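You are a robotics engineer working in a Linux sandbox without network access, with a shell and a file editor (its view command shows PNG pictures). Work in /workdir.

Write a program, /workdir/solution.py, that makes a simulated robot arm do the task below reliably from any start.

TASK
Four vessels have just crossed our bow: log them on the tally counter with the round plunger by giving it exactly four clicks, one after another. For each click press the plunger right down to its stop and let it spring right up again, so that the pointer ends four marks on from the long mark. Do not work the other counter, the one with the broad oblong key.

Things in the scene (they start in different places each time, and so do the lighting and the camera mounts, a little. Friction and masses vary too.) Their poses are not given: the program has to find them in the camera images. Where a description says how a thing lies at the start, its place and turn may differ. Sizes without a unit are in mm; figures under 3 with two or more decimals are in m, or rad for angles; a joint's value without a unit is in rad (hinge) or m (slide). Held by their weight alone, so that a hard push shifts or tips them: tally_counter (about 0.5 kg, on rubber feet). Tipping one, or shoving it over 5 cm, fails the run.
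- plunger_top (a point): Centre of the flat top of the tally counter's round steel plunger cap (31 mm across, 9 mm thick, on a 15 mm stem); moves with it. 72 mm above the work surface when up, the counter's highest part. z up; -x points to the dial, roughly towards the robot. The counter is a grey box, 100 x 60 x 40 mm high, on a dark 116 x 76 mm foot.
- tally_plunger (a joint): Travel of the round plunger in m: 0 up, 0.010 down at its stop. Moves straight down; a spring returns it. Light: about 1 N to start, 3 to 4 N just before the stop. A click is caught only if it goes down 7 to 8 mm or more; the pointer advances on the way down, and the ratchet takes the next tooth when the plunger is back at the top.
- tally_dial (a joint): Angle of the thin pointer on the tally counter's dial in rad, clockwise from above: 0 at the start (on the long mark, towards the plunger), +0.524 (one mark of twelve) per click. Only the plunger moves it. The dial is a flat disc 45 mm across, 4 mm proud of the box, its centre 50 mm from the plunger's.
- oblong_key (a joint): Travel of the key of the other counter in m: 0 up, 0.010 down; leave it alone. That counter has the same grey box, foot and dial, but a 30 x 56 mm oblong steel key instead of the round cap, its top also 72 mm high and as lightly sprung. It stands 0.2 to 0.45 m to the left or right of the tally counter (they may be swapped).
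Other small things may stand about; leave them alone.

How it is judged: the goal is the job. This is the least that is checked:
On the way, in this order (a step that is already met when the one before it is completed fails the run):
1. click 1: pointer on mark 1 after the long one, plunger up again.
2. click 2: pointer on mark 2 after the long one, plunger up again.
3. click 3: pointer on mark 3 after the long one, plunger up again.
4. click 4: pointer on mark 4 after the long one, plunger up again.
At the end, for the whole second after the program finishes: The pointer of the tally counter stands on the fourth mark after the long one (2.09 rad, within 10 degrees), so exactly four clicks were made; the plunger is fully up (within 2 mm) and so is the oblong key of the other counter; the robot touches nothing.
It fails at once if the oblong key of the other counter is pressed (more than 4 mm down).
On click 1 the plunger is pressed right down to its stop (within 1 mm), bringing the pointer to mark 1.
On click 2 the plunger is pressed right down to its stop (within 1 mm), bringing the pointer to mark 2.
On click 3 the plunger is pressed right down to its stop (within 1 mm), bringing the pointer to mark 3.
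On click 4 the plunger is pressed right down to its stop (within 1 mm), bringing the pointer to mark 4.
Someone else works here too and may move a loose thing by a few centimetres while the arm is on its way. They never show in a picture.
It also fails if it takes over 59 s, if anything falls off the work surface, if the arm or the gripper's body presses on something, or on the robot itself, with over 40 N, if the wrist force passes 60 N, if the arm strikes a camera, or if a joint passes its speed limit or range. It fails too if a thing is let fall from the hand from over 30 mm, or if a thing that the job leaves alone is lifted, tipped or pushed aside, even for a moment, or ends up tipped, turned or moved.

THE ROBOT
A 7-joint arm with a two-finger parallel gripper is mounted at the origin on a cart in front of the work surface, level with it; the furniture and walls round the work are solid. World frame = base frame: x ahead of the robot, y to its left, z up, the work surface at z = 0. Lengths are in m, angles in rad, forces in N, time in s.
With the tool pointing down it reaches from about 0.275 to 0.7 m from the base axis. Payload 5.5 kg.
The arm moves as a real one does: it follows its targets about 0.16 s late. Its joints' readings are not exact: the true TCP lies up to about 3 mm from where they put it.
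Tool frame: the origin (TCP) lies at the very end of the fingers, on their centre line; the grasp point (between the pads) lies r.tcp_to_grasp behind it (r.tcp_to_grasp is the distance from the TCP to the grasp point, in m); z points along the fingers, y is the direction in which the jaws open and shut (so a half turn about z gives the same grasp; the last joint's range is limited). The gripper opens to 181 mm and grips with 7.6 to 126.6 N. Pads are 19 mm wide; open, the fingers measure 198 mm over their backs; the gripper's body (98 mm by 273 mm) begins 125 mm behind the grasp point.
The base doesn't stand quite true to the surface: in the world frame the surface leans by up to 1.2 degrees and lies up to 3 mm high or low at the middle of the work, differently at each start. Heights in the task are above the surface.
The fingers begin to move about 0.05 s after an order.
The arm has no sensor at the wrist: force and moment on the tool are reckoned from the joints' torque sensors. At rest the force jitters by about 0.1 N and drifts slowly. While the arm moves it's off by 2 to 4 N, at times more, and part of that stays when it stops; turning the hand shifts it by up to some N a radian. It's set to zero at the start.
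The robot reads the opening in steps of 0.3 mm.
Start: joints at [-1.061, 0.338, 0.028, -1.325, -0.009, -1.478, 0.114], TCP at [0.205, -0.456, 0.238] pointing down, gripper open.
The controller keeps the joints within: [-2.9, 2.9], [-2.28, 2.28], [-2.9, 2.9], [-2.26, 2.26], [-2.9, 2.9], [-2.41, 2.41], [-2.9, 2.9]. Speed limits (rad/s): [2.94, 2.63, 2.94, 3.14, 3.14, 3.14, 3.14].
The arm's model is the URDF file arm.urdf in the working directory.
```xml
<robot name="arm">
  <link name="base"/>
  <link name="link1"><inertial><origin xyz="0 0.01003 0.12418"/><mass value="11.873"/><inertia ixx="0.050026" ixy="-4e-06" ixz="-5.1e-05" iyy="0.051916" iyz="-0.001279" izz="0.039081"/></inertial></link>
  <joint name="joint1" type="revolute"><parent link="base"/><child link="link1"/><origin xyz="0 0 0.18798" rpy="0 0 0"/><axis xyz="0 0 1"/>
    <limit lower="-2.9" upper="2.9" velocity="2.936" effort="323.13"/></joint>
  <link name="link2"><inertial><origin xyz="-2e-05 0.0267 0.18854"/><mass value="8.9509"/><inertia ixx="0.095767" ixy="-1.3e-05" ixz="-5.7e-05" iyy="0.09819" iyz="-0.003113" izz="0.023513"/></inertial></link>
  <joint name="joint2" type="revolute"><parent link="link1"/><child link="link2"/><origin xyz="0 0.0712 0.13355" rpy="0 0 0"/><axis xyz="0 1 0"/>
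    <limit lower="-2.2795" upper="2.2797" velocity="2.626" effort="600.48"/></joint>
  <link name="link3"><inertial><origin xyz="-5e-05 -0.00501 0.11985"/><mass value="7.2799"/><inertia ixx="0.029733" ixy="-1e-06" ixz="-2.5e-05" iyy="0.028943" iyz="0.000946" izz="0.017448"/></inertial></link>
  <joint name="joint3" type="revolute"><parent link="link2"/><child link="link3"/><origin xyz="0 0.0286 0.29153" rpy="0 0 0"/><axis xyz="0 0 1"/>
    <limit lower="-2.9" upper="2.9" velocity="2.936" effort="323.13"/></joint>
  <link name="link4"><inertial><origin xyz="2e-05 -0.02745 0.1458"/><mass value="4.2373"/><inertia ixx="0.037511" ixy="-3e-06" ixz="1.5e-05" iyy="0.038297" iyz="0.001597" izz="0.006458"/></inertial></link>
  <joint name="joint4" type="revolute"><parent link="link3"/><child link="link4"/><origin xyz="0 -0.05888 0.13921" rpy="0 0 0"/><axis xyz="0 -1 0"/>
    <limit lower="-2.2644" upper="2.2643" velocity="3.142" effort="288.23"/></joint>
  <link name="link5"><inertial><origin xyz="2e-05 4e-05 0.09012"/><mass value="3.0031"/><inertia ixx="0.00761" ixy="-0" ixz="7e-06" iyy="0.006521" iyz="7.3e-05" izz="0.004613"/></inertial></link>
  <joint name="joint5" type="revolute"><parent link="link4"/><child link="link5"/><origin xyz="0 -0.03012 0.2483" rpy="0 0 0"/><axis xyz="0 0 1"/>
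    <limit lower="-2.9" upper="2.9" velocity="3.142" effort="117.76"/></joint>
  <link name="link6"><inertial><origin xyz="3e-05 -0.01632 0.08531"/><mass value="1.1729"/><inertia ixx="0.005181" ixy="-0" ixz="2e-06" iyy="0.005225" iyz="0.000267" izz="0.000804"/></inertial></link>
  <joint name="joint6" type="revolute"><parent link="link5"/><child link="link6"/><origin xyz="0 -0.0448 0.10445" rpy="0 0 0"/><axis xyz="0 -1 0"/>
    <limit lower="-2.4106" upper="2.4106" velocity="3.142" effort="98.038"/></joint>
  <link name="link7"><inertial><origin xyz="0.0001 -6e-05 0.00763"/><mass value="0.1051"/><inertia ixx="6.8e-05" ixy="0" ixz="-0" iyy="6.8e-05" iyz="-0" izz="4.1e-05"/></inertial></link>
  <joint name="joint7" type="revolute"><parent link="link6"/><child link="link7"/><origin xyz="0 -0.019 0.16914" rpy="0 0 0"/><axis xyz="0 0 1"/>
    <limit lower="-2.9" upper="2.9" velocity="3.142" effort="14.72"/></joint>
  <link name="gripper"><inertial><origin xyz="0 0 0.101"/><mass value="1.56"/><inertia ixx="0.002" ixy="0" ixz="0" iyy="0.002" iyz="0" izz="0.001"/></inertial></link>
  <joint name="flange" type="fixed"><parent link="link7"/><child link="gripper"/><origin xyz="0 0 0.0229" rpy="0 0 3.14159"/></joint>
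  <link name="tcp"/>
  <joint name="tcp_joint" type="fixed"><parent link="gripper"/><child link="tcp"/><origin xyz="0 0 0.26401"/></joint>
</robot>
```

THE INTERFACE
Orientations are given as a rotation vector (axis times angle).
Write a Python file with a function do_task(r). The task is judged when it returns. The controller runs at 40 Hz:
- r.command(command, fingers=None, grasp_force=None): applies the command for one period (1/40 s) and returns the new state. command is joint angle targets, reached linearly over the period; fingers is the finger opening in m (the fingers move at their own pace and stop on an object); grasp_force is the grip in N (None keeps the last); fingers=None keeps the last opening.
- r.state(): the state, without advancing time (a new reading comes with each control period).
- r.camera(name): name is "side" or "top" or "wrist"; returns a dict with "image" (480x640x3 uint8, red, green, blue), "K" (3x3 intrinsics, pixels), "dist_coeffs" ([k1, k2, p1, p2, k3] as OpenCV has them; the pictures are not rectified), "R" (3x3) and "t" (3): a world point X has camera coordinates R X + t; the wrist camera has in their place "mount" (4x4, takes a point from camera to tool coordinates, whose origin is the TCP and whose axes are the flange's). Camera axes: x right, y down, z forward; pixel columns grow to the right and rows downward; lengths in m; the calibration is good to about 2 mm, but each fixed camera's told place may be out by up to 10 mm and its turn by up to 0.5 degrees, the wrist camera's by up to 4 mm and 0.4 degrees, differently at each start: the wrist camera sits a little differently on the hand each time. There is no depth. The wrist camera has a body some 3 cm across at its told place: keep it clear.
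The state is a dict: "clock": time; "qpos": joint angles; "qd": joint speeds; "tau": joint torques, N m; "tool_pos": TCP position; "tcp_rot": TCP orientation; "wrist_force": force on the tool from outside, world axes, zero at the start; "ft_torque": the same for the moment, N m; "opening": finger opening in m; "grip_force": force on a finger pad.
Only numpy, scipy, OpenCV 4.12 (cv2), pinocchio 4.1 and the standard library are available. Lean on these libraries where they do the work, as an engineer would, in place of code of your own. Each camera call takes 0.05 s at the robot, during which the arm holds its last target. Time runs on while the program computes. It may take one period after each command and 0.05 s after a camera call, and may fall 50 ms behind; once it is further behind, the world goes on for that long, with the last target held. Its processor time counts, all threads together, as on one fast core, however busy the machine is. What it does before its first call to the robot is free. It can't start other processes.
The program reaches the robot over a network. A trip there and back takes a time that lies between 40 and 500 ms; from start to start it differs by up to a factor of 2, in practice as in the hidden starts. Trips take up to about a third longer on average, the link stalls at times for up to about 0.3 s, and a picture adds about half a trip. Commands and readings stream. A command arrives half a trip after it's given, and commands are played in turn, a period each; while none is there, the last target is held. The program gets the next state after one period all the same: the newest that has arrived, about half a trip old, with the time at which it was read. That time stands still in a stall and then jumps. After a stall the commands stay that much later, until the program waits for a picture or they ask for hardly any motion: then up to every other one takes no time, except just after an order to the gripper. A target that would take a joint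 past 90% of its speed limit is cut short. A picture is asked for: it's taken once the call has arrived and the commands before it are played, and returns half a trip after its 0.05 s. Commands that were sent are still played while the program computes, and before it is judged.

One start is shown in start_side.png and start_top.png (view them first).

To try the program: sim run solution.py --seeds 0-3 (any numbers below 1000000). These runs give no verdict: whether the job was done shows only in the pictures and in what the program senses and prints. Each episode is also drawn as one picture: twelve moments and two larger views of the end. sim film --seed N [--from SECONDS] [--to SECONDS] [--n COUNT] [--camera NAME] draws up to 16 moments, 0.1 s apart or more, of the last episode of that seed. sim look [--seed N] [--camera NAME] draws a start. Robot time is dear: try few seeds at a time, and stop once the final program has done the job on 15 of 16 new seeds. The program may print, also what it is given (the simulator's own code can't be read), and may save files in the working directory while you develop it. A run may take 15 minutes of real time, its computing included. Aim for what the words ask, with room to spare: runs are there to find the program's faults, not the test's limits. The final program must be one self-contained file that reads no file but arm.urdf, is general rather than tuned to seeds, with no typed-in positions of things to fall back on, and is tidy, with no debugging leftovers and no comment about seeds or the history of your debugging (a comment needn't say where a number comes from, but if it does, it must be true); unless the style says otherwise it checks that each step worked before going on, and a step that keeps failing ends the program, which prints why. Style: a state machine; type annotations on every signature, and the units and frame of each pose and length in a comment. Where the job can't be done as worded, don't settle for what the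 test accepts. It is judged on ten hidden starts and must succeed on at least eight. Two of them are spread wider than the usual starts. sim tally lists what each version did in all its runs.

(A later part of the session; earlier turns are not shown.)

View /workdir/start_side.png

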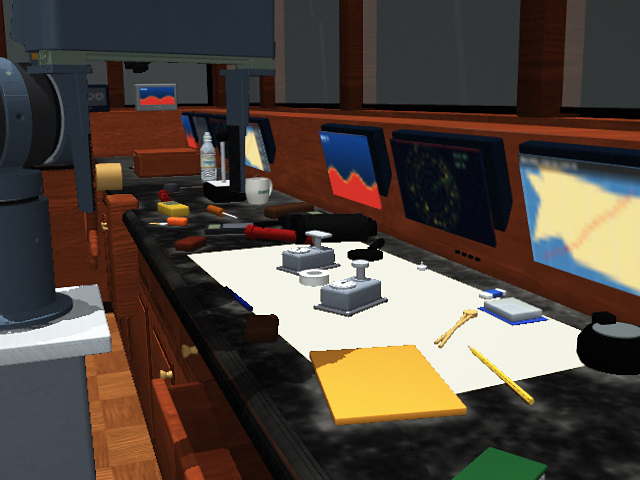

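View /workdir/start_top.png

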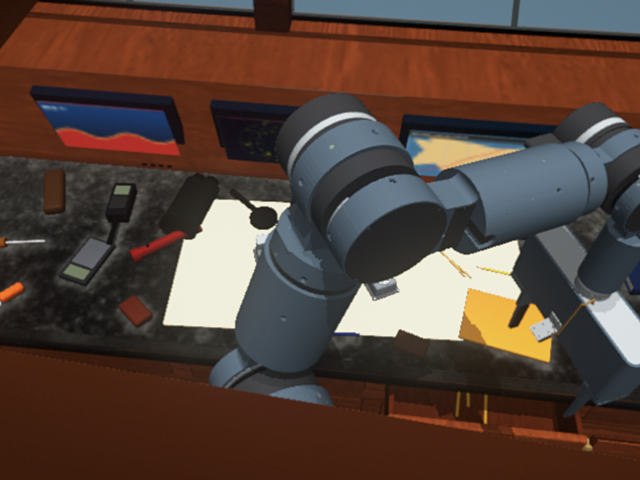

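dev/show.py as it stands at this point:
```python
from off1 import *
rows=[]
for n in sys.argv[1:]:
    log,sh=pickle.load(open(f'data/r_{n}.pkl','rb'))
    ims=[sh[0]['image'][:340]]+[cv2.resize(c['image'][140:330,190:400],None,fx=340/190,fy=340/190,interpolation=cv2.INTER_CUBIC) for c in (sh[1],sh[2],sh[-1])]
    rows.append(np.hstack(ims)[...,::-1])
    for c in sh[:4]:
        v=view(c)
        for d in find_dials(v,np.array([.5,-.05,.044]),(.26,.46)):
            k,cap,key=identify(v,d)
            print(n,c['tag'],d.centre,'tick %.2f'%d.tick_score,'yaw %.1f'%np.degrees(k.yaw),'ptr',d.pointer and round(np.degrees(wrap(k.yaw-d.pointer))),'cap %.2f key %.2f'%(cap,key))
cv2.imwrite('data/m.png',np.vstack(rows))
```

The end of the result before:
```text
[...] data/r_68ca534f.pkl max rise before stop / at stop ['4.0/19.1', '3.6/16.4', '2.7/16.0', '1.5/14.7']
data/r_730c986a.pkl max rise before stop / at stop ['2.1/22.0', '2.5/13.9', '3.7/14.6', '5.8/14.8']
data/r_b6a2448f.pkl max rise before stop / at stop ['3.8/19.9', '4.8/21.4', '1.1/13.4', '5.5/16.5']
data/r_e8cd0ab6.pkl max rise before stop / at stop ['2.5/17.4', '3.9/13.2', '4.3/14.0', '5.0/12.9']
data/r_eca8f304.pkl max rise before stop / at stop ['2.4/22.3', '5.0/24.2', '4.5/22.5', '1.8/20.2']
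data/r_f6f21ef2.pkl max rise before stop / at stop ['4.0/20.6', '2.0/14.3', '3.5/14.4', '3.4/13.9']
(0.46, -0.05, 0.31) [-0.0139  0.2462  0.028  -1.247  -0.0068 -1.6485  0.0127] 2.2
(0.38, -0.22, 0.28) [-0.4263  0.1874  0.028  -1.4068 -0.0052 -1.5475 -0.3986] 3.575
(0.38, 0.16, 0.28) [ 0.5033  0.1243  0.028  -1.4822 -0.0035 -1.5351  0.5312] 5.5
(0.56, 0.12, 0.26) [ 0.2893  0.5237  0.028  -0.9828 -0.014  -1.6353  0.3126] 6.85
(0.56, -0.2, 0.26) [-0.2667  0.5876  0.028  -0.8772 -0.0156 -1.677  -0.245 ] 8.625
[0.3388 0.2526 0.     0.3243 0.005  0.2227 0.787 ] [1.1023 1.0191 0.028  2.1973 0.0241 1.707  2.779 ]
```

```bash
cd /workdir; cat solution.py > dev/fault.py; cat >> dev/fault.py <<'E'
_find=find_tally_counter; _n=[0,0,0]
def find_tally_counter(*a):
    _n[0]+=1
    return None if _n[0]==1 else _find(*a)
_align=TallyJob.align
def align(s):
    _n[1]+=1
    if _n[1]==1: s.counter=Counter(s.counter.dial+(0.03,-0.025,0),s.counter.yaw); print('inject: moved')
    return _align(s)
TallyJob.align=align
_press=TallyJob.press
def press(s):
    _n[2]+=1
    if _n[2]==2: s.arm.move(s.arm.target+yaw_matrix(s.counter.yaw)@(0,0.038,0)); s.arm.hold(.5); print('inject: miss')
    return _press(s)
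TallyJob.press=press
E
cat dev/rec_tail.py >> dev/fault.py; sim run dev/fault.py --seeds 10
```

```text
seed 10: ran (52.58 s, 0.26 s of it while the program computed)
  peaks (forces smoothed over 0.04 s; joint_speed as a share of its limit): {'wrist_N': 18.53, 'joint_speed': 0.65}
  printed:
      2.9 survey
      5.3 survey
      8.2 survey cap [0.6163 0.1259 0.072 ] yaw -1.6
     11.8 inspect cap [0.6166 0.1178 0.07  ] yaw -1.6
    inject: moved
    Looking again: the dial has moved or can't be read.
     13.5 read cap [0.6466 0.0928 0.07  ] yaw -1.6
     15.6 inspect cap [0.616  0.1189 0.0733] yaw -1.6
     17.4 read cap [0.6152 0.1198 0.0733] yaw -1.5
     21.4 press stop 0.0622312614035806 cmd 0.0613
     22.0 release peakFz 19.9
     23.4 read cap [0.6155 0.1197 0.0733] yaw -1.5
    inject: miss
     32.0 press stop 0.0622312614035806 cmd 0.0502
     32.7 release peakFz 1.3
    Looking again: the press did not advance the pointer.
     34.1 read cap [0.6155 0.1197 0.0733] yaw -1.5
     36.2 inspect cap [0.6146 0.1189 0.071 ] yaw -1.5
     37.8 read cap [0.6148 0.1194 0.071 ] yaw -1.5
     41.2 press stop 0.06224639148523786 cmd 0.0614
     41.8 release peakFz 18.0
     43.2 read cap [0.6147 0.1195 0.071 ] yaw -1.4
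     44.8 press stop 0.0623346415707921 cmd 0.0617
     45.3 release peakFz 14.4
     46.8 read cap [0.6148 0.1195 0.071 ] yaw -1.5
     48.2 press stop 0.06239624577184187 cmd 0.0617
     48.8 release peakFz 14.9
     50.2 read cap [0.6149 0.1196 0.071 ] yaw -1.4
    Done: 4 clicks, each felt at the stop and read on the dial.
    rec e7504dde
seed 10 drawn, picture: /workdir/pics/film_11_10.png
1 run
```

```bash
cd /workdir; sed -n 1,95p solution.py; echo ...; sed -n '/^class Arm/,$p' solution.py; awk 'length>112' solution.py
```

```text
"""Give the tally counter with the round plunger exactly four clicks.

The wrist camera finds the counters by their dials and tells the round cap from the oblong key.
The shut fingers press the cap until its stop is felt, and the pointer is read after each click.

Units are m, rad, N and s. Frames:
  world    the robot's base frame, z up
  tool     origin at the TCP, z along the fingers; the camera sits on its +x side
  counter  origin at the centre of the dial's face, +x towards the plunger, z up
A yaw is the angle of a frame's x axis about world z, anticlockwise from above.
"""
from __future__ import annotations

from dataclasses import dataclass
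from enum import Enum, auto
from typing import Any, Callable

import cv2
import numpy as np
import pinocchio as pin
from scipy import ndimage, optimize

Array = np.ndarray
Outline = tuple[Array, Array]   # points (m, counter axes, about its centre) and their normals' angles (rad)

CLICKS = 4

# The counters (m, counter frame, unless said otherwise).
DIAL_HEIGHT = 0.044                     # dial's face above the work surface
DIAL_RADIUS = 0.0210                    # white face of the dial, inside its rounded rim
TICK_RADIUS = 0.0180                    # to the middle of the short marks
TICK_RING = (0.0170, 0.0195)            # radii between which every mark shows
POINTER_RING = (0.0055, 0.0130)         # radii between which only the pointer shows
CAP_CENTRE = np.array([0.050, 0.0, 0.028])      # top of the cap or the key, when up
CAP_RADIUS = 0.0155
KEY_SIZE = (0.030, 0.056)
FOOT_CENTRE = np.array([0.025, 0.0, -0.042])
FOOT_SIZE = (0.116, 0.076)
TRAVEL = 0.010                          # plunger's stroke
MARKS = 12
MARK_ANGLE = 2 * np.pi / MARKS          # rad

# Vision.
MIN_RIM_SCORE = 0.45                    # scores run from 0 (no match) to 1
MIN_TICK_SCORE = 0.40
MIN_CAP_SCORE = 0.35
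MIN_CAP_MARGIN = 0.12                   # by which the cap must fit better than the key
MAX_HEIGHT_ERROR = 0.012                # m, world z: lean and height of the surface, joint errors
SEARCH_RADIUS = 0.10                    # m, round the dial's last known place

# Motion (m, world frame, unless said otherwise).
PERIOD = 1 / 40                         # s
SURVEY_POINTS = ((0.46, -0.05, 0.31), (0.38, -0.22, 0.28), (0.38, 0.16, 0.28),
                 (0.56, 0.12, 0.26), (0.56, -0.20, 0.26))    # TCP places that cover the reach
INSPECT_OFFSETS = ((0.0, -0.045, -0.060), (0.0, 0.055, -0.075),
                   (0.020, -0.065, -0.090))     # tool frame: from the cap's top to the TCP
FINGER_GAP = 0.002                      # opening at which the two fingertips act as one
MAX_HAND_TURN = 2.45                    # rad from the arm's bearing; keeps joint 7 in range
MAX_REACH = 0.70                        # from the base axis, for a close look
MOVE_SPEED = 0.25                       # m/s, mean
MOVE_ACCELERATION = 0.6                 # m/s^2, peak
TURN_SPEED = 1.0                        # rad/s, mean
LIFT_GAP = 0.025                        # TCP above the cap's top when moving sideways
AIM_TOLERANCE = 0.005                   # TCP from the cap's axis before a press
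TAKE_UP = np.array([0, 0.009, 0, 0.011, 0, 0.006, 0])   # rad a target must lead to reverse each joint
MOVED_DISTANCE = 0.012                  # a larger jump means that the counter was moved

# Pressing (m along world z, unless said otherwise).
MAX_OVERTRAVEL = 0.012                  # below the expected stop; the box is 22 mm below it
CREEP_SPEED, CRAWL_SPEED = 0.004, 0.0005        # m/s within / beyond the stroke's lead
STOP_FORCE = 9.5                        # N; the spring gives 4 N at most
STOP_DWELL = 0.15                       # s for which that force must last ...
STOP_CREEP = 0.0003                     # ... while the TCP sinks by no more than this
CLEAR_GAP = 0.003                       # TCP above the raised cap that counts as let go

MAX_TRIES = 3                           # per step and click
TIME_LIMIT = 54.0                       # s


@dataclass(frozen=True)
class Stroke:
    """How a press is made (m along world z)."""
    hover_gap: float    # TCP above the cap beforehand
    creep_gap: float    # TCP above the expected stop where creeping begins
    lead: float         # target below the measured TCP; bounds the force however slow the link is


FIRST_STROKE = Stroke(hover_gap=0.013, creep_gap=0.0075, lead=0.0010)       # height only seen
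REPEAT_STROKE = Stroke(hover_gap=0.007, creep_gap=0.0, lead=0.0006)         # stop already felt


class StepFailed(Exception):
    """A step kept failing; the message says why."""


...
class Arm:
    """Straight-line motion of the TCP with the fingers shut and pointing down."""

    FREE_JOINTS = [0, 1, 3, 4, 5, 6]    # joint 3 stays as it starts, which keeps the elbow up

    def __init__(self, robot: Any) -> None:
        self.model = pin.buildModelFromUrdf("arm.urdf")
        self.data = self.model.createData()
        self.tcp_frame = self.model.getFrameId("tcp")
        self.robot = robot
        self.state = robot.state()
        self.joints = np.array(self.state["qpos"])                      # rad, the last target
        self.take_up, self.take_up_goal = np.zeros(7), np.zeros(7)      # rad, added to the targets
        start = self.tool_pose(self.joints)
        self.target = start.translation.copy()                          # m, world, of the TCP
        self.yaw = float(np.arctan2(start.rotation[1, 0], start.rotation[0, 0]))    # rad, world

    @property
    def clock(self) -> float:
        """Time (s) of the newest reading."""
        return float(self.state["clock"])

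    @property
    def position(self) -> Array:
        """Measured TCP (m, world)."""
        return np.array(self.state["tool_pos"])

    @property
    def upward_force(self) -> float:
        """Force on the tool along world z (N), with the sensor's offset still in it."""
        return float(self.state["wrist_force"][2])

    def tool_pose(self, joints: Array) -> pin.SE3:
        """World from tool (m) at these joint angles (rad)."""
        pin.framesForwardKinematics(self.model, self.data, joints)
        return self.data.oMf[self.tcp_frame].copy()

    def solve(self, point: Array, yaw: float) -> Array:
        """Joint angles (rad), near the last ones, for the TCP at point (m, world) and yaw (rad)."""
        joints, rotation = self.joints.copy(), hand_down(yaw)
        for _ in range(20):
            pose = self.tool_pose(joints)
            error = np.r_[point - pose.translation, pin.log3(rotation @ pose.rotation.T)]
            if np.abs(error).max() < 1e-6:
                if np.all(np.abs(joints) < self.model.upperPositionLimit - 0.02):
                    return joints
                break
            jacobian = pin.computeFrameJacobian(self.model, self.data, joints, self.tcp_frame,
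                                                pin.LOCAL_WORLD_ALIGNED)
            joints[self.FREE_JOINTS] += np.linalg.lstsq(jacobian[:, self.FREE_JOINTS], error, rcond=None)[0]
        raise StepFailed(f"the point {np.round(point, 3)} is out of reach")

    def step(self, point: Array, yaw: float) -> None:
        """Command the TCP to point (m, world) and yaw (rad, world) for one period."""
        self.take_up += np.clip(self.take_up_goal - self.take_up, -TAKE_UP / 4, TAKE_UP / 4)
        self.joints = self.solve(point, yaw)
        self.target, self.yaw = point, yaw
        self.state = self.robot.command(self.joints + self.take_up, fingers=FINGER_GAP)

    def hold(self, duration: float) -> None:
        """Keep the target for duration (s)."""
        for _ in range(round(duration / PERIOD)):
            self.step(self.target, self.yaw)

    def move(self, point: Array, yaw: float | None = None, min_duration: float = 0.4) -> None:
        """Move the TCP smoothly to point (m, world) and yaw (rad, world), in min_duration (s) or more."""
        start, start_yaw = self.target, self.yaw
        shift, turn = point - start, 0.0 if yaw is None else yaw - start_yaw
        length = float(np.linalg.norm(shift))
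        duration = max(min_duration, length / MOVE_SPEED, abs(turn) / TURN_SPEED,
                       np.sqrt(5.77 * length / MOVE_ACCELERATION))
        for u in np.linspace(0, 1, int(duration / PERIOD) + 2)[1:]:
            share = u ** 3 * (10 - 15 * u + 6 * u * u)                  # minimum jerk
            self.step(start + share * shift, start_yaw + share * turn)

    def move_to_height(self, z: float, min_duration: float = 0.4) -> None:
        """Move the TCP straight up or down to the world height z (m), in min_duration (s) or more."""
        self.move(np.r_[self.target[:2], z], min_duration=min_duration)

    def lift(self, z: float, clear: float) -> None:
        """Rise to the height z after a descent, and check that the TCP gets above clear (m, world).

        Friction would hold the big joints longest as they reverse, and the fingertips would drag
        sideways; so every joint's target leads by what it takes to start that joint.
        """
        self.take_up_goal = TAKE_UP * np.sign(self.solve(self.target + (0.0, 0.0, 0.005), self.yaw) - self.joints)
        self.move_to_height(z, min_duration=0.6)
        for _ in range(round(2.0 / PERIOD)):
            if self.position[2] > clear:
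                break
            self.hold(PERIOD)
        self.take_up_goal = np.zeros(7)
        if self.position[2] <= clear:
            raise StepFailed("the fingertips do not come clear of the plunger")

    def creep_to_stop(self, free_force: float, lowest: float, lead: float) -> float | None:
        """Creep down, the target up to lead (m) ahead, until the force is STOP_FORCE above free_force (N).

        Returns the TCP's height there (m, world), or None if the target gets down to lowest (m, world).
        """
        since, height = self.clock, self.position[2]                    # s, m: start of the dwell
        while self.target[2] > lowest and self.clock < TIME_LIMIT:
            loaded = self.upward_force - free_force > STOP_FORCE
            if not loaded or height - self.position[2] > STOP_CREEP:
                since, height = self.clock, self.position[2]
            elif self.clock - since >= STOP_DWELL:
                return float(self.position[2])
            within_lead = self.position[2] - self.target[2] < lead
            speed = 0.0 if loaded else CREEP_SPEED if within_lead else CRAWL_SPEED
            self.step(self.target - (0.0, 0.0, speed * PERIOD), self.yaw)
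        return None

    def look(self) -> View:
        """Let the arm come to rest and take a wrist picture."""
        for _ in range(MAX_TRIES):
            self.hold(0.55)
            shot = self.robot.camera("wrist")
            self.hold(PERIOD)
            if np.linalg.norm(self.position - self.target) < 0.002 and np.abs(self.state["qd"]).max() < 0.02:
                pose = self.tool_pose(np.array(self.state["qpos"])).homogeneous @ shot["mount"]
                return View(shot["image"].astype(np.float32), np.array(shot["K"]),
                            np.array(shot["dist_coeffs"]), pose)
        raise StepFailed("the arm does not come to rest at its target")


# --------------------------------------------------------------------------------- state machine

class State(Enum):
    SURVEY = auto()     # find the tally counter from high up
    INSPECT = auto()    # make sure of its cap and pose from close by
    ALIGN = auto()      # bring the fingertips just above the cap
    READ = auto()       # read the pointer and check the aim
    PRESS = auto()      # press the plunger down to its stop
    RELEASE = auto()    # let it spring right up
    DONE = auto()


class TallyJob:
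    """Each handler carries out one state, checks the result and returns the next state."""

    def __init__(self, robot: Any) -> None:
        self.arm = Arm(robot)
        self.counter: Counter | None = None
        self.stop_height: float | None = None   # m, world: TCP with the plunger on its stop, once felt
        self.hand_turn = 0.0                    # rad: the tool's yaw less the cap's bearing from the base
        self.clicks = 0                         # confirmed on the dial
        self.pressed = False                    # a press has been made since the dial was last read
        self.stop_felt = False                  # ... and it reached the stop
        self.tries: dict[State, int] = {}       # since the last confirmed click

    def run(self) -> None:
        handlers: dict[State, Callable[[], State]] = {
            State.SURVEY: self.survey, State.INSPECT: self.inspect, State.ALIGN: self.align,
            State.READ: self.read, State.PRESS: self.press, State.RELEASE: self.release}
        state = State.SURVEY
        try:
            while state is not State.DONE:
                if self.arm.clock > TIME_LIMIT:
                    raise StepFailed("out of time")
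                state = handlers[state]()
            print(f"Done: {self.clicks} clicks, each felt at the stop and read on the dial.")
        except StepFailed as failure:
            print(f"Stopped in {state.name} after {self.clicks} confirmed clicks: {failure}.")
        self.withdraw()

    def attempt(self, state: State, limit: int, why: str) -> int:
        """Count a try at this state and return its index; past the limit, give up for this reason."""
        index = self.tries.get(state, 0)
        if index >= limit:
            raise StepFailed(why)
        self.tries[state] = index + 1
        return index

    def cap_height(self) -> float:
        """TCP height (m, world) at which the fingertips just touch the raised cap."""
        return float(self.counter.cap[2]) if self.stop_height is None else self.stop_height + TRAVEL

    def stroke(self) -> Stroke:
        return FIRST_STROKE if self.stop_height is None else REPEAT_STROKE

    def rise_clear(self) -> None:
        """Get high enough above the cap to move sideways."""
        if self.counter is not None and self.arm.target[2] < self.cap_height() + LIFT_GAP - 0.001:
            self.arm.move_to_height(self.cap_height() + LIFT_GAP)

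    def survey(self) -> State:
        index = self.attempt(State.SURVEY, len(SURVEY_POINTS), "no counter with a round plunger in sight")
        self.rise_clear()
        self.arm.move(np.array(SURVEY_POINTS[index]), yaw=0.0)
        view = self.arm.look()
        counter = find_tally_counter(view, np.r_[self.arm.target[:2] + (0.04, 0.0), DIAL_HEIGHT], (0.26, 0.46))
        if counter is None:
            return State.SURVEY
        self.counter = Counter(view.slide(counter.dial, DIAL_HEIGHT), counter.yaw)
        # With the camera on the dial's side of the fingers, the dial stays in view above the cap.
        facing = wrap(counter.yaw + np.pi - counter.bearing)
        self.hand_turn = float(np.clip(facing, -MAX_HAND_TURN, MAX_HAND_TURN))
        return State.INSPECT

    def inspect(self) -> State:
        index = self.attempt(State.INSPECT, 2 * MAX_TRIES, "the counter can't be made out from close by")
        cap, yaw = self.counter.cap, self.counter.bearing + self.hand_turn
        point = cap + hand_down(yaw) @ INSPECT_OFFSETS[index % len(INSPECT_OFFSETS)]    # m, world
        point[:2] *= min(1.0, MAX_REACH / np.linalg.norm(point[:2]))
        self.rise_clear()
        self.arm.move(point, yaw)
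        counter = find_tally_counter(self.arm.look(), self.counter.dial, (SEARCH_RADIUS, SEARCH_RADIUS))
        if counter is None:
            return State.SURVEY if index == MAX_TRIES - 1 else State.INSPECT
        if np.linalg.norm((counter.cap - cap)[:2]) > MOVED_DISTANCE:
            self.stop_height = None
        self.counter = counter
        return State.ALIGN

    def align(self) -> State:
        self.attempt(State.ALIGN, 2 * MAX_TRIES, "the fingertips can't be brought above the cap")
        # The last leg is downwards, so that the joints' friction is taken up before the press.
        self.rise_clear()
        self.arm.move(np.r_[self.counter.cap[:2], self.cap_height() + self.stroke().hover_gap], min_duration=0.6)
        return State.READ

    def look_again(self, why: str) -> State:
        """Find the counter afresh, with the hand turned a little so that its shadow falls elsewhere."""
        self.attempt(State.READ, MAX_TRIES, why)
        print(f"Looking again: {why}.")
        self.hand_turn *= 0.9
        return State.INSPECT

    def read(self) -> State:
        reading = track_counter(self.arm.look(), self.counter)
        if reading is None:
            return self.look_again("the dial has moved or can't be read")
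        counter, mark = reading
        if self.pressed and mark == self.clicks + 1:
            if not self.stop_felt:
                raise StepFailed("the pointer advanced although the plunger's stop was not felt")
            self.clicks = mark
            self.tries.clear()
        elif mark != self.clicks:
            return self.look_again(f"the pointer is unexpectedly on mark {mark}")
        elif self.pressed:
            self.stop_height = None
            self.pressed = False
            return self.look_again("the press did not advance the pointer")
        self.counter, self.pressed = counter, False
        if self.clicks == CLICKS:
            return State.DONE
        off_axis = np.linalg.norm((counter.cap - self.arm.position)[:2])    # m
        return State.PRESS if off_axis < AIM_TOLERANCE else State.ALIGN

    def press(self) -> State:
        self.attempt(State.PRESS, MAX_TRIES, "pressing does not advance the pointer")
        free_force = self.arm.upward_force
        expected_stop = self.cap_height() - TRAVEL                          # m, world
        stroke = self.stroke()
        self.arm.move_to_height(expected_stop + stroke.creep_gap, min_duration=0.9)
        stop_height = self.arm.creep_to_stop(free_force, expected_stop - MAX_OVERTRAVEL, stroke.lead)
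        self.pressed, self.stop_felt = True, stop_height is not None
        if self.stop_felt:
            self.stop_height = stop_height
        return State.RELEASE

    def release(self) -> State:
        self.arm.lift(self.cap_height() + LIFT_GAP, self.cap_height() + CLEAR_GAP)
        return State.ALIGN

    def withdraw(self) -> None:
        """Leave the fingers well above the counter."""
        self.arm.move_to_height(self.arm.target[2] + 0.04)
        self.arm.hold(0.3)


def do_task(r: Any) -> None:
    TallyJob(r).run()
    return Dial(view.slide(centre, dial_height(view, centre, tick_phase)), tick_phase, float(tick_score), pointer)
        self.take_up_goal = TAKE_UP * np.sign(self.solve(self.target + (0.0, 0.0, 0.005), self.yaw) - self.joints)
        self.arm.move(np.r_[self.counter.cap[:2], self.cap_height() + self.stroke().hover_gap], min_duration=0.6)
```

```bash
cd /workdir; python3 - <<'E'
s=open('/workdir/solution.py').read()
def rep(a,b):
    global s
    assert s.count(a)==1,a
    s=s.replace(a,b)
rep('''    return Dial(view.slide(centre, dial_height(view, centre, tick_phase)), tick_phase, float(tick_score), pointer)''',
'''    centre = view.slide(centre, dial_height(view, centre, tick_phase))
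    return Dial(centre, tick_phase, float(tick_score), pointer)''')
rep('''        self.take_up_goal = TAKE_UP * np.sign(self.solve(self.target + (0.0, 0.0, 0.005), self.yaw) - self.joints)''',
'''        upwards = self.solve(self.target + (0.0, 0.0, 0.005), self.yaw) - self.joints   # rad
        self.take_up_goal = TAKE_UP * np.sign(upwards)''')
rep('''        self.arm.move(np.r_[self.counter.cap[:2], self.cap_height() + self.stroke().hover_gap], min_duration=0.6)''',
'''        hover = np.r_[self.counter.cap[:2], self.cap_height() + self.stroke().hover_gap]    # m, world
        self.arm.move(hover, min_duration=0.6)''')
rep('''        counter = find_tally_counter(view, np.r_[self.arm.target[:2] + (0.04, 0.0), DIAL_HEIGHT], (0.26, 0.46))''',
'''        middle = np.r_[self.arm.target[:2] + (0.04, 0.0), DIAL_HEIGHT]      # m, world: of what is in view
        counter = find_tally_counter(view, middle, SURVEY_HALF_SIZE)''')
rep('''SEARCH_RADIUS = 0.10 ''','''SURVEY_HALF_SIZE = (0.26, 0.46)         # m along world x and y, searched from a survey point
SEARCH_RADIUS = 0.10 ''')
rep('# rad a target must lead to reverse each joint','# rad of lead that reverses joints 2, 4 and 6')
rep("so every joint's target leads by what it takes to start that joint.","so the joints that lift get targets that lead by what it takes to start each one.")
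rep('''    def stroke(self) -> Stroke:
''','''    def stroke(self) -> Stroke:
        """The next press is a cautious one until the stop has been felt."""
''')
rep('''        duration = max(min_duration, length / MOVE_SPEED, abs(turn) / TURN_SPEED,
                       np.sqrt(5.77 * length / MOVE_ACCELERATION))''','''        duration = max(min_duration, length / MOVE_SPEED, abs(turn) / TURN_SPEED,
                       np.sqrt(10 / np.sqrt(3) * length / MOVE_ACCELERATION))''')
open('/workdir/solution.py','w').write(s)
E
sim run solution.py --seeds 100-107
```

```text
seed 100: ran (27.03 s, 0.07 s of it while the program computed)
  peaks (forces smoothed over 0.04 s; joint_speed as a share of its limit): {'wrist_N': 18.09, 'joint_speed': 0.57}
  printed:
    Done: 4 clicks, each felt at the stop and read on the dial.
seed 101: ran (26.27 s, 0.15 s of it while the program computed)
  peaks (forces smoothed over 0.04 s; joint_speed as a share of its limit): {'wrist_N': 19.63, 'joint_speed': 0.54}
  printed:
    Done: 4 clicks, each felt at the stop and read on the dial.
seed 102: ran (26.65 s, 0.16 s of it while the program computed)
  peaks (forces smoothed over 0.04 s; joint_speed as a share of its limit): {'wrist_N': 18.6, 'joint_speed': 0.52}
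  printed:
    Done: 4 clicks, each felt at the stop and read on the dial.
seed 103: ran (27.18 s, 0.08 s of it while the program computed)
  peaks (forces smoothed over 0.04 s; joint_speed as a share of its limit): {'wrist_N': 17.05, 'joint_speed': 0.51}
  printed:
    Done: 4 clicks, each felt at the stop and read on the dial.
seed 104: ran (25.53 s, 0.07 s of it while the program computed)
  peaks (forces smoothed over 0.04 s; joint_speed as a share of its limit): {'wrist_N': 15.44, 'joint_speed': 0.5}
  printed:
    Done: 4 clicks, each felt at the stop and read on the dial.
seed 105: ran (28.8 s, 0.13 s of it while the program computed)
  peaks (forces smoothed over 0.04 s; joint_speed as a share of its limit): {'wrist_N': 18.21, 'joint_speed': 0.53}
  printed:
    Done: 4 clicks, each felt at the stop and read on the dial.
seed 106: ran (26.77 s, 0.11 s of it while the program computed)
  peaks (forces smoothed over 0.04 s; joint_speed as a share of its limit): {'wrist_N': 17.19, 'joint_speed': 0.52}
  printed:
    Done: 4 clicks, each felt at the stop and read on the dial.
seed 107: ran (27.12 s, 0.12 s of it while the program computed)
  peaks (forces smoothed over 0.04 s; joint_speed as a share of its limit): {'wrist_N': 19.64, 'joint_speed': 0.49}
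  printed:
    Done: 4 clicks, each felt at the stop and read on the dial.
seed 100 drawn, picture: /workdir/pics/film_19_100.png
seed 101 drawn, picture: /workdir/pics/film_19_101.png
seed 102 drawn, picture: /workdir/pics/film_19_102.png
seed 103 drawn, picture: /workdir/pics/film_19_103.png
seed 104 drawn, picture: /workdir/pics/film_19_104.png
seed 105 drawn, picture: /workdir/pics/film_19_105.png
seed 106 drawn, picture: /workdir/pics/film_19_106.png
seed 107 drawn, picture: /workdir/pics/film_19_107.png
8 run
```

```bash
cd /workdir; sim run solution.py --seeds 108-115; python3 -c "
import cv2,numpy as np,glob
ims=[]
for s in range(100,116):
    im=cv2.imread(sorted(glob.glob(f'pics/film_*_{s}.png'))[-1])[675+110:675+290,190:370]
    im=cv2.resize(im,None,fx=2,fy=2,interpolation=cv2.INTER_CUBIC); cv2.putText(im,str(s),(5,20),0,.7,(0,0,255),2); ims.append(im)
cv2.imwrite('data/m.png',np.vstack([np.hstack(ims[i:i+4]) for i in range(0,16,4)]))"; sim tally
```

View /workdir/data/m.png

```text
seed 108: ran (26.23 s, 0.12 s of it while the program computed)
  peaks (forces smoothed over 0.04 s; joint_speed as a share of its limit): {'wrist_N': 17.24, 'joint_speed': 0.54}
  printed:
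    Done: 4 clicks, each felt at the stop and read on the dial.
seed 109: ran (27.16 s, 0.15 s of it while the program computed)
  peaks (forces smoothed over 0.04 s; joint_speed as a share of its limit): {'wrist_N': 16.91, 'joint_speed': 0.51}
  printed:
    Done: 4 clicks, each felt at the stop and read on the dial.
seed 110: ran (26.66 s, 0.12 s of it while the program computed)
  peaks (forces smoothed over 0.04 s; joint_speed as a share of its limit): {'wrist_N': 20.52, 'joint_speed': 0.52}
  printed:
    Done: 4 clicks, each felt at the stop and read on the dial.
seed 111: ran (29.02 s, 0.13 s of it while the program computed)
  peaks (forces smoothed over 0.04 s; joint_speed as a share of its limit): {'wrist_N': 19.93, 'joint_speed': 0.49}
  printed:
    Done: 4 clicks, each felt at the stop and read on the dial.
seed 112: ran (28.45 s, 0.13 s of it while the program computed)
  peaks (forces smoothed over 0.04 s; joint_speed as a share of its limit): {'wrist_N': 20.26, 'joint_speed': 0.5}
  printed:
    Done: 4 clicks, each felt at the stop and read on the dial.
seed 113: ran (28.8 s, 0.14 s of it while the program computed)
  peaks (forces smoothed over 0.04 s; joint_speed as a share of its limit): {'wrist_N': 17.74, 'joint_speed': 0.52}
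  printed:
    Done: 4 clicks, each felt at the stop and read on the dial.
seed 114: ran (26.01 s, 0.13 s of it while the program computed)
  peaks (forces smoothed over 0.04 s; joint_speed as a share of its limit): {'wrist_N': 17.22, 'joint_speed': 0.55}
  printed:
    Done: 4 clicks, each felt at the stop and read on the dial.
seed 115: ran (26.08 s, 0.14 s of it while the program computed)
  peaks (forces smoothed over 0.04 s; joint_speed as a share of its limit): {'wrist_N': 18.74, 'joint_speed': 0.5}
  printed:
    Done: 4 clicks, each felt at the stop and read on the dial.
seed 108 drawn, picture: /workdir/pics/film_27_108.png
seed 109 drawn, picture: /workdir/pics/film_27_109.png
seed 110 drawn, picture: /workdir/pics/film_27_110.png
seed 111 drawn, picture: /workdir/pics/film_27_111.png
seed 112 drawn, picture: /workdir/pics/film_27_112.png
seed 113 drawn, picture: /workdir/pics/film_27_113.png
seed 114 drawn, picture: /workdir/pics/film_27_114.png
seed 115 drawn, picture: /workdir/pics/film_27_115.png
8 run
version 1, dev/probe0.py: 1 runs, on seeds 1; peak wrist force 0 N, highest fall 0 mm, largest shift of a thing to be left alone 0 mm
version 2, dev/probe1.py: 1 runs, on seeds 1; peak wrist force 1 N, highest fall 0 mm, largest shift of a thing to be left alone 0 mm
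version 3, dev/probe2.py: 1 runs, on seeds 1; peak wrist force 37 N, highest fall 0 mm, largest shift of a thing to be left alone 0 mm
version 4, dev/rec.py: 4 runs, on seeds 2-5; peak wrist force 24 N, highest fall 0 mm, largest shift of a thing to be left alone 0 mm
version 5, dev/rec.py: 3 runs, on seeds 6-8; peak wrist force 24 N, highest fall 0 mm, largest shift of a thing to be left alone 0 mm
version 6, dev/fault.py: 1 runs, on seeds 10; peak wrist force 18 N, highest fall 0 mm, largest shift of a thing to be left alone 0 mm
version 7, solution.py as it stands: 16 runs, on seeds 100-115; peak wrist force 20 N, highest fall 0 mm, largest shift of a thing to be left alone 0 mm
```

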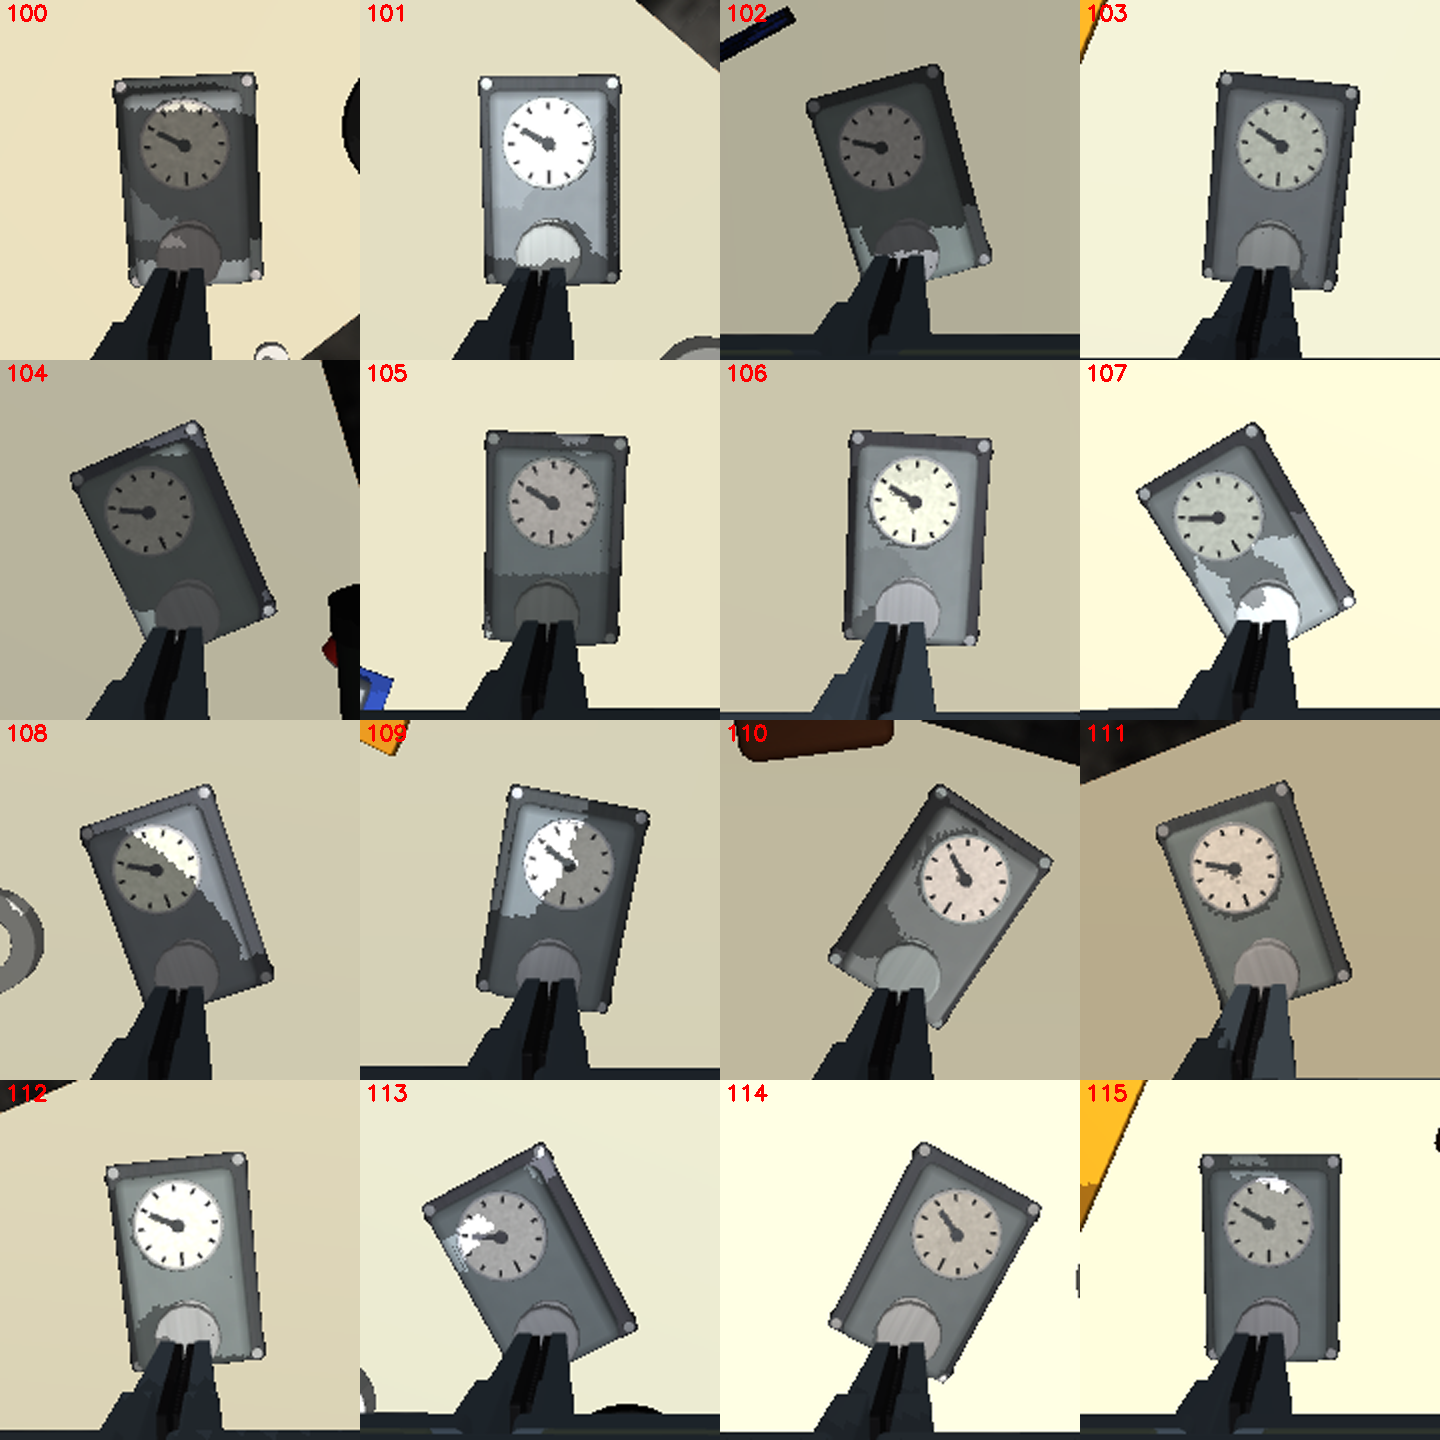

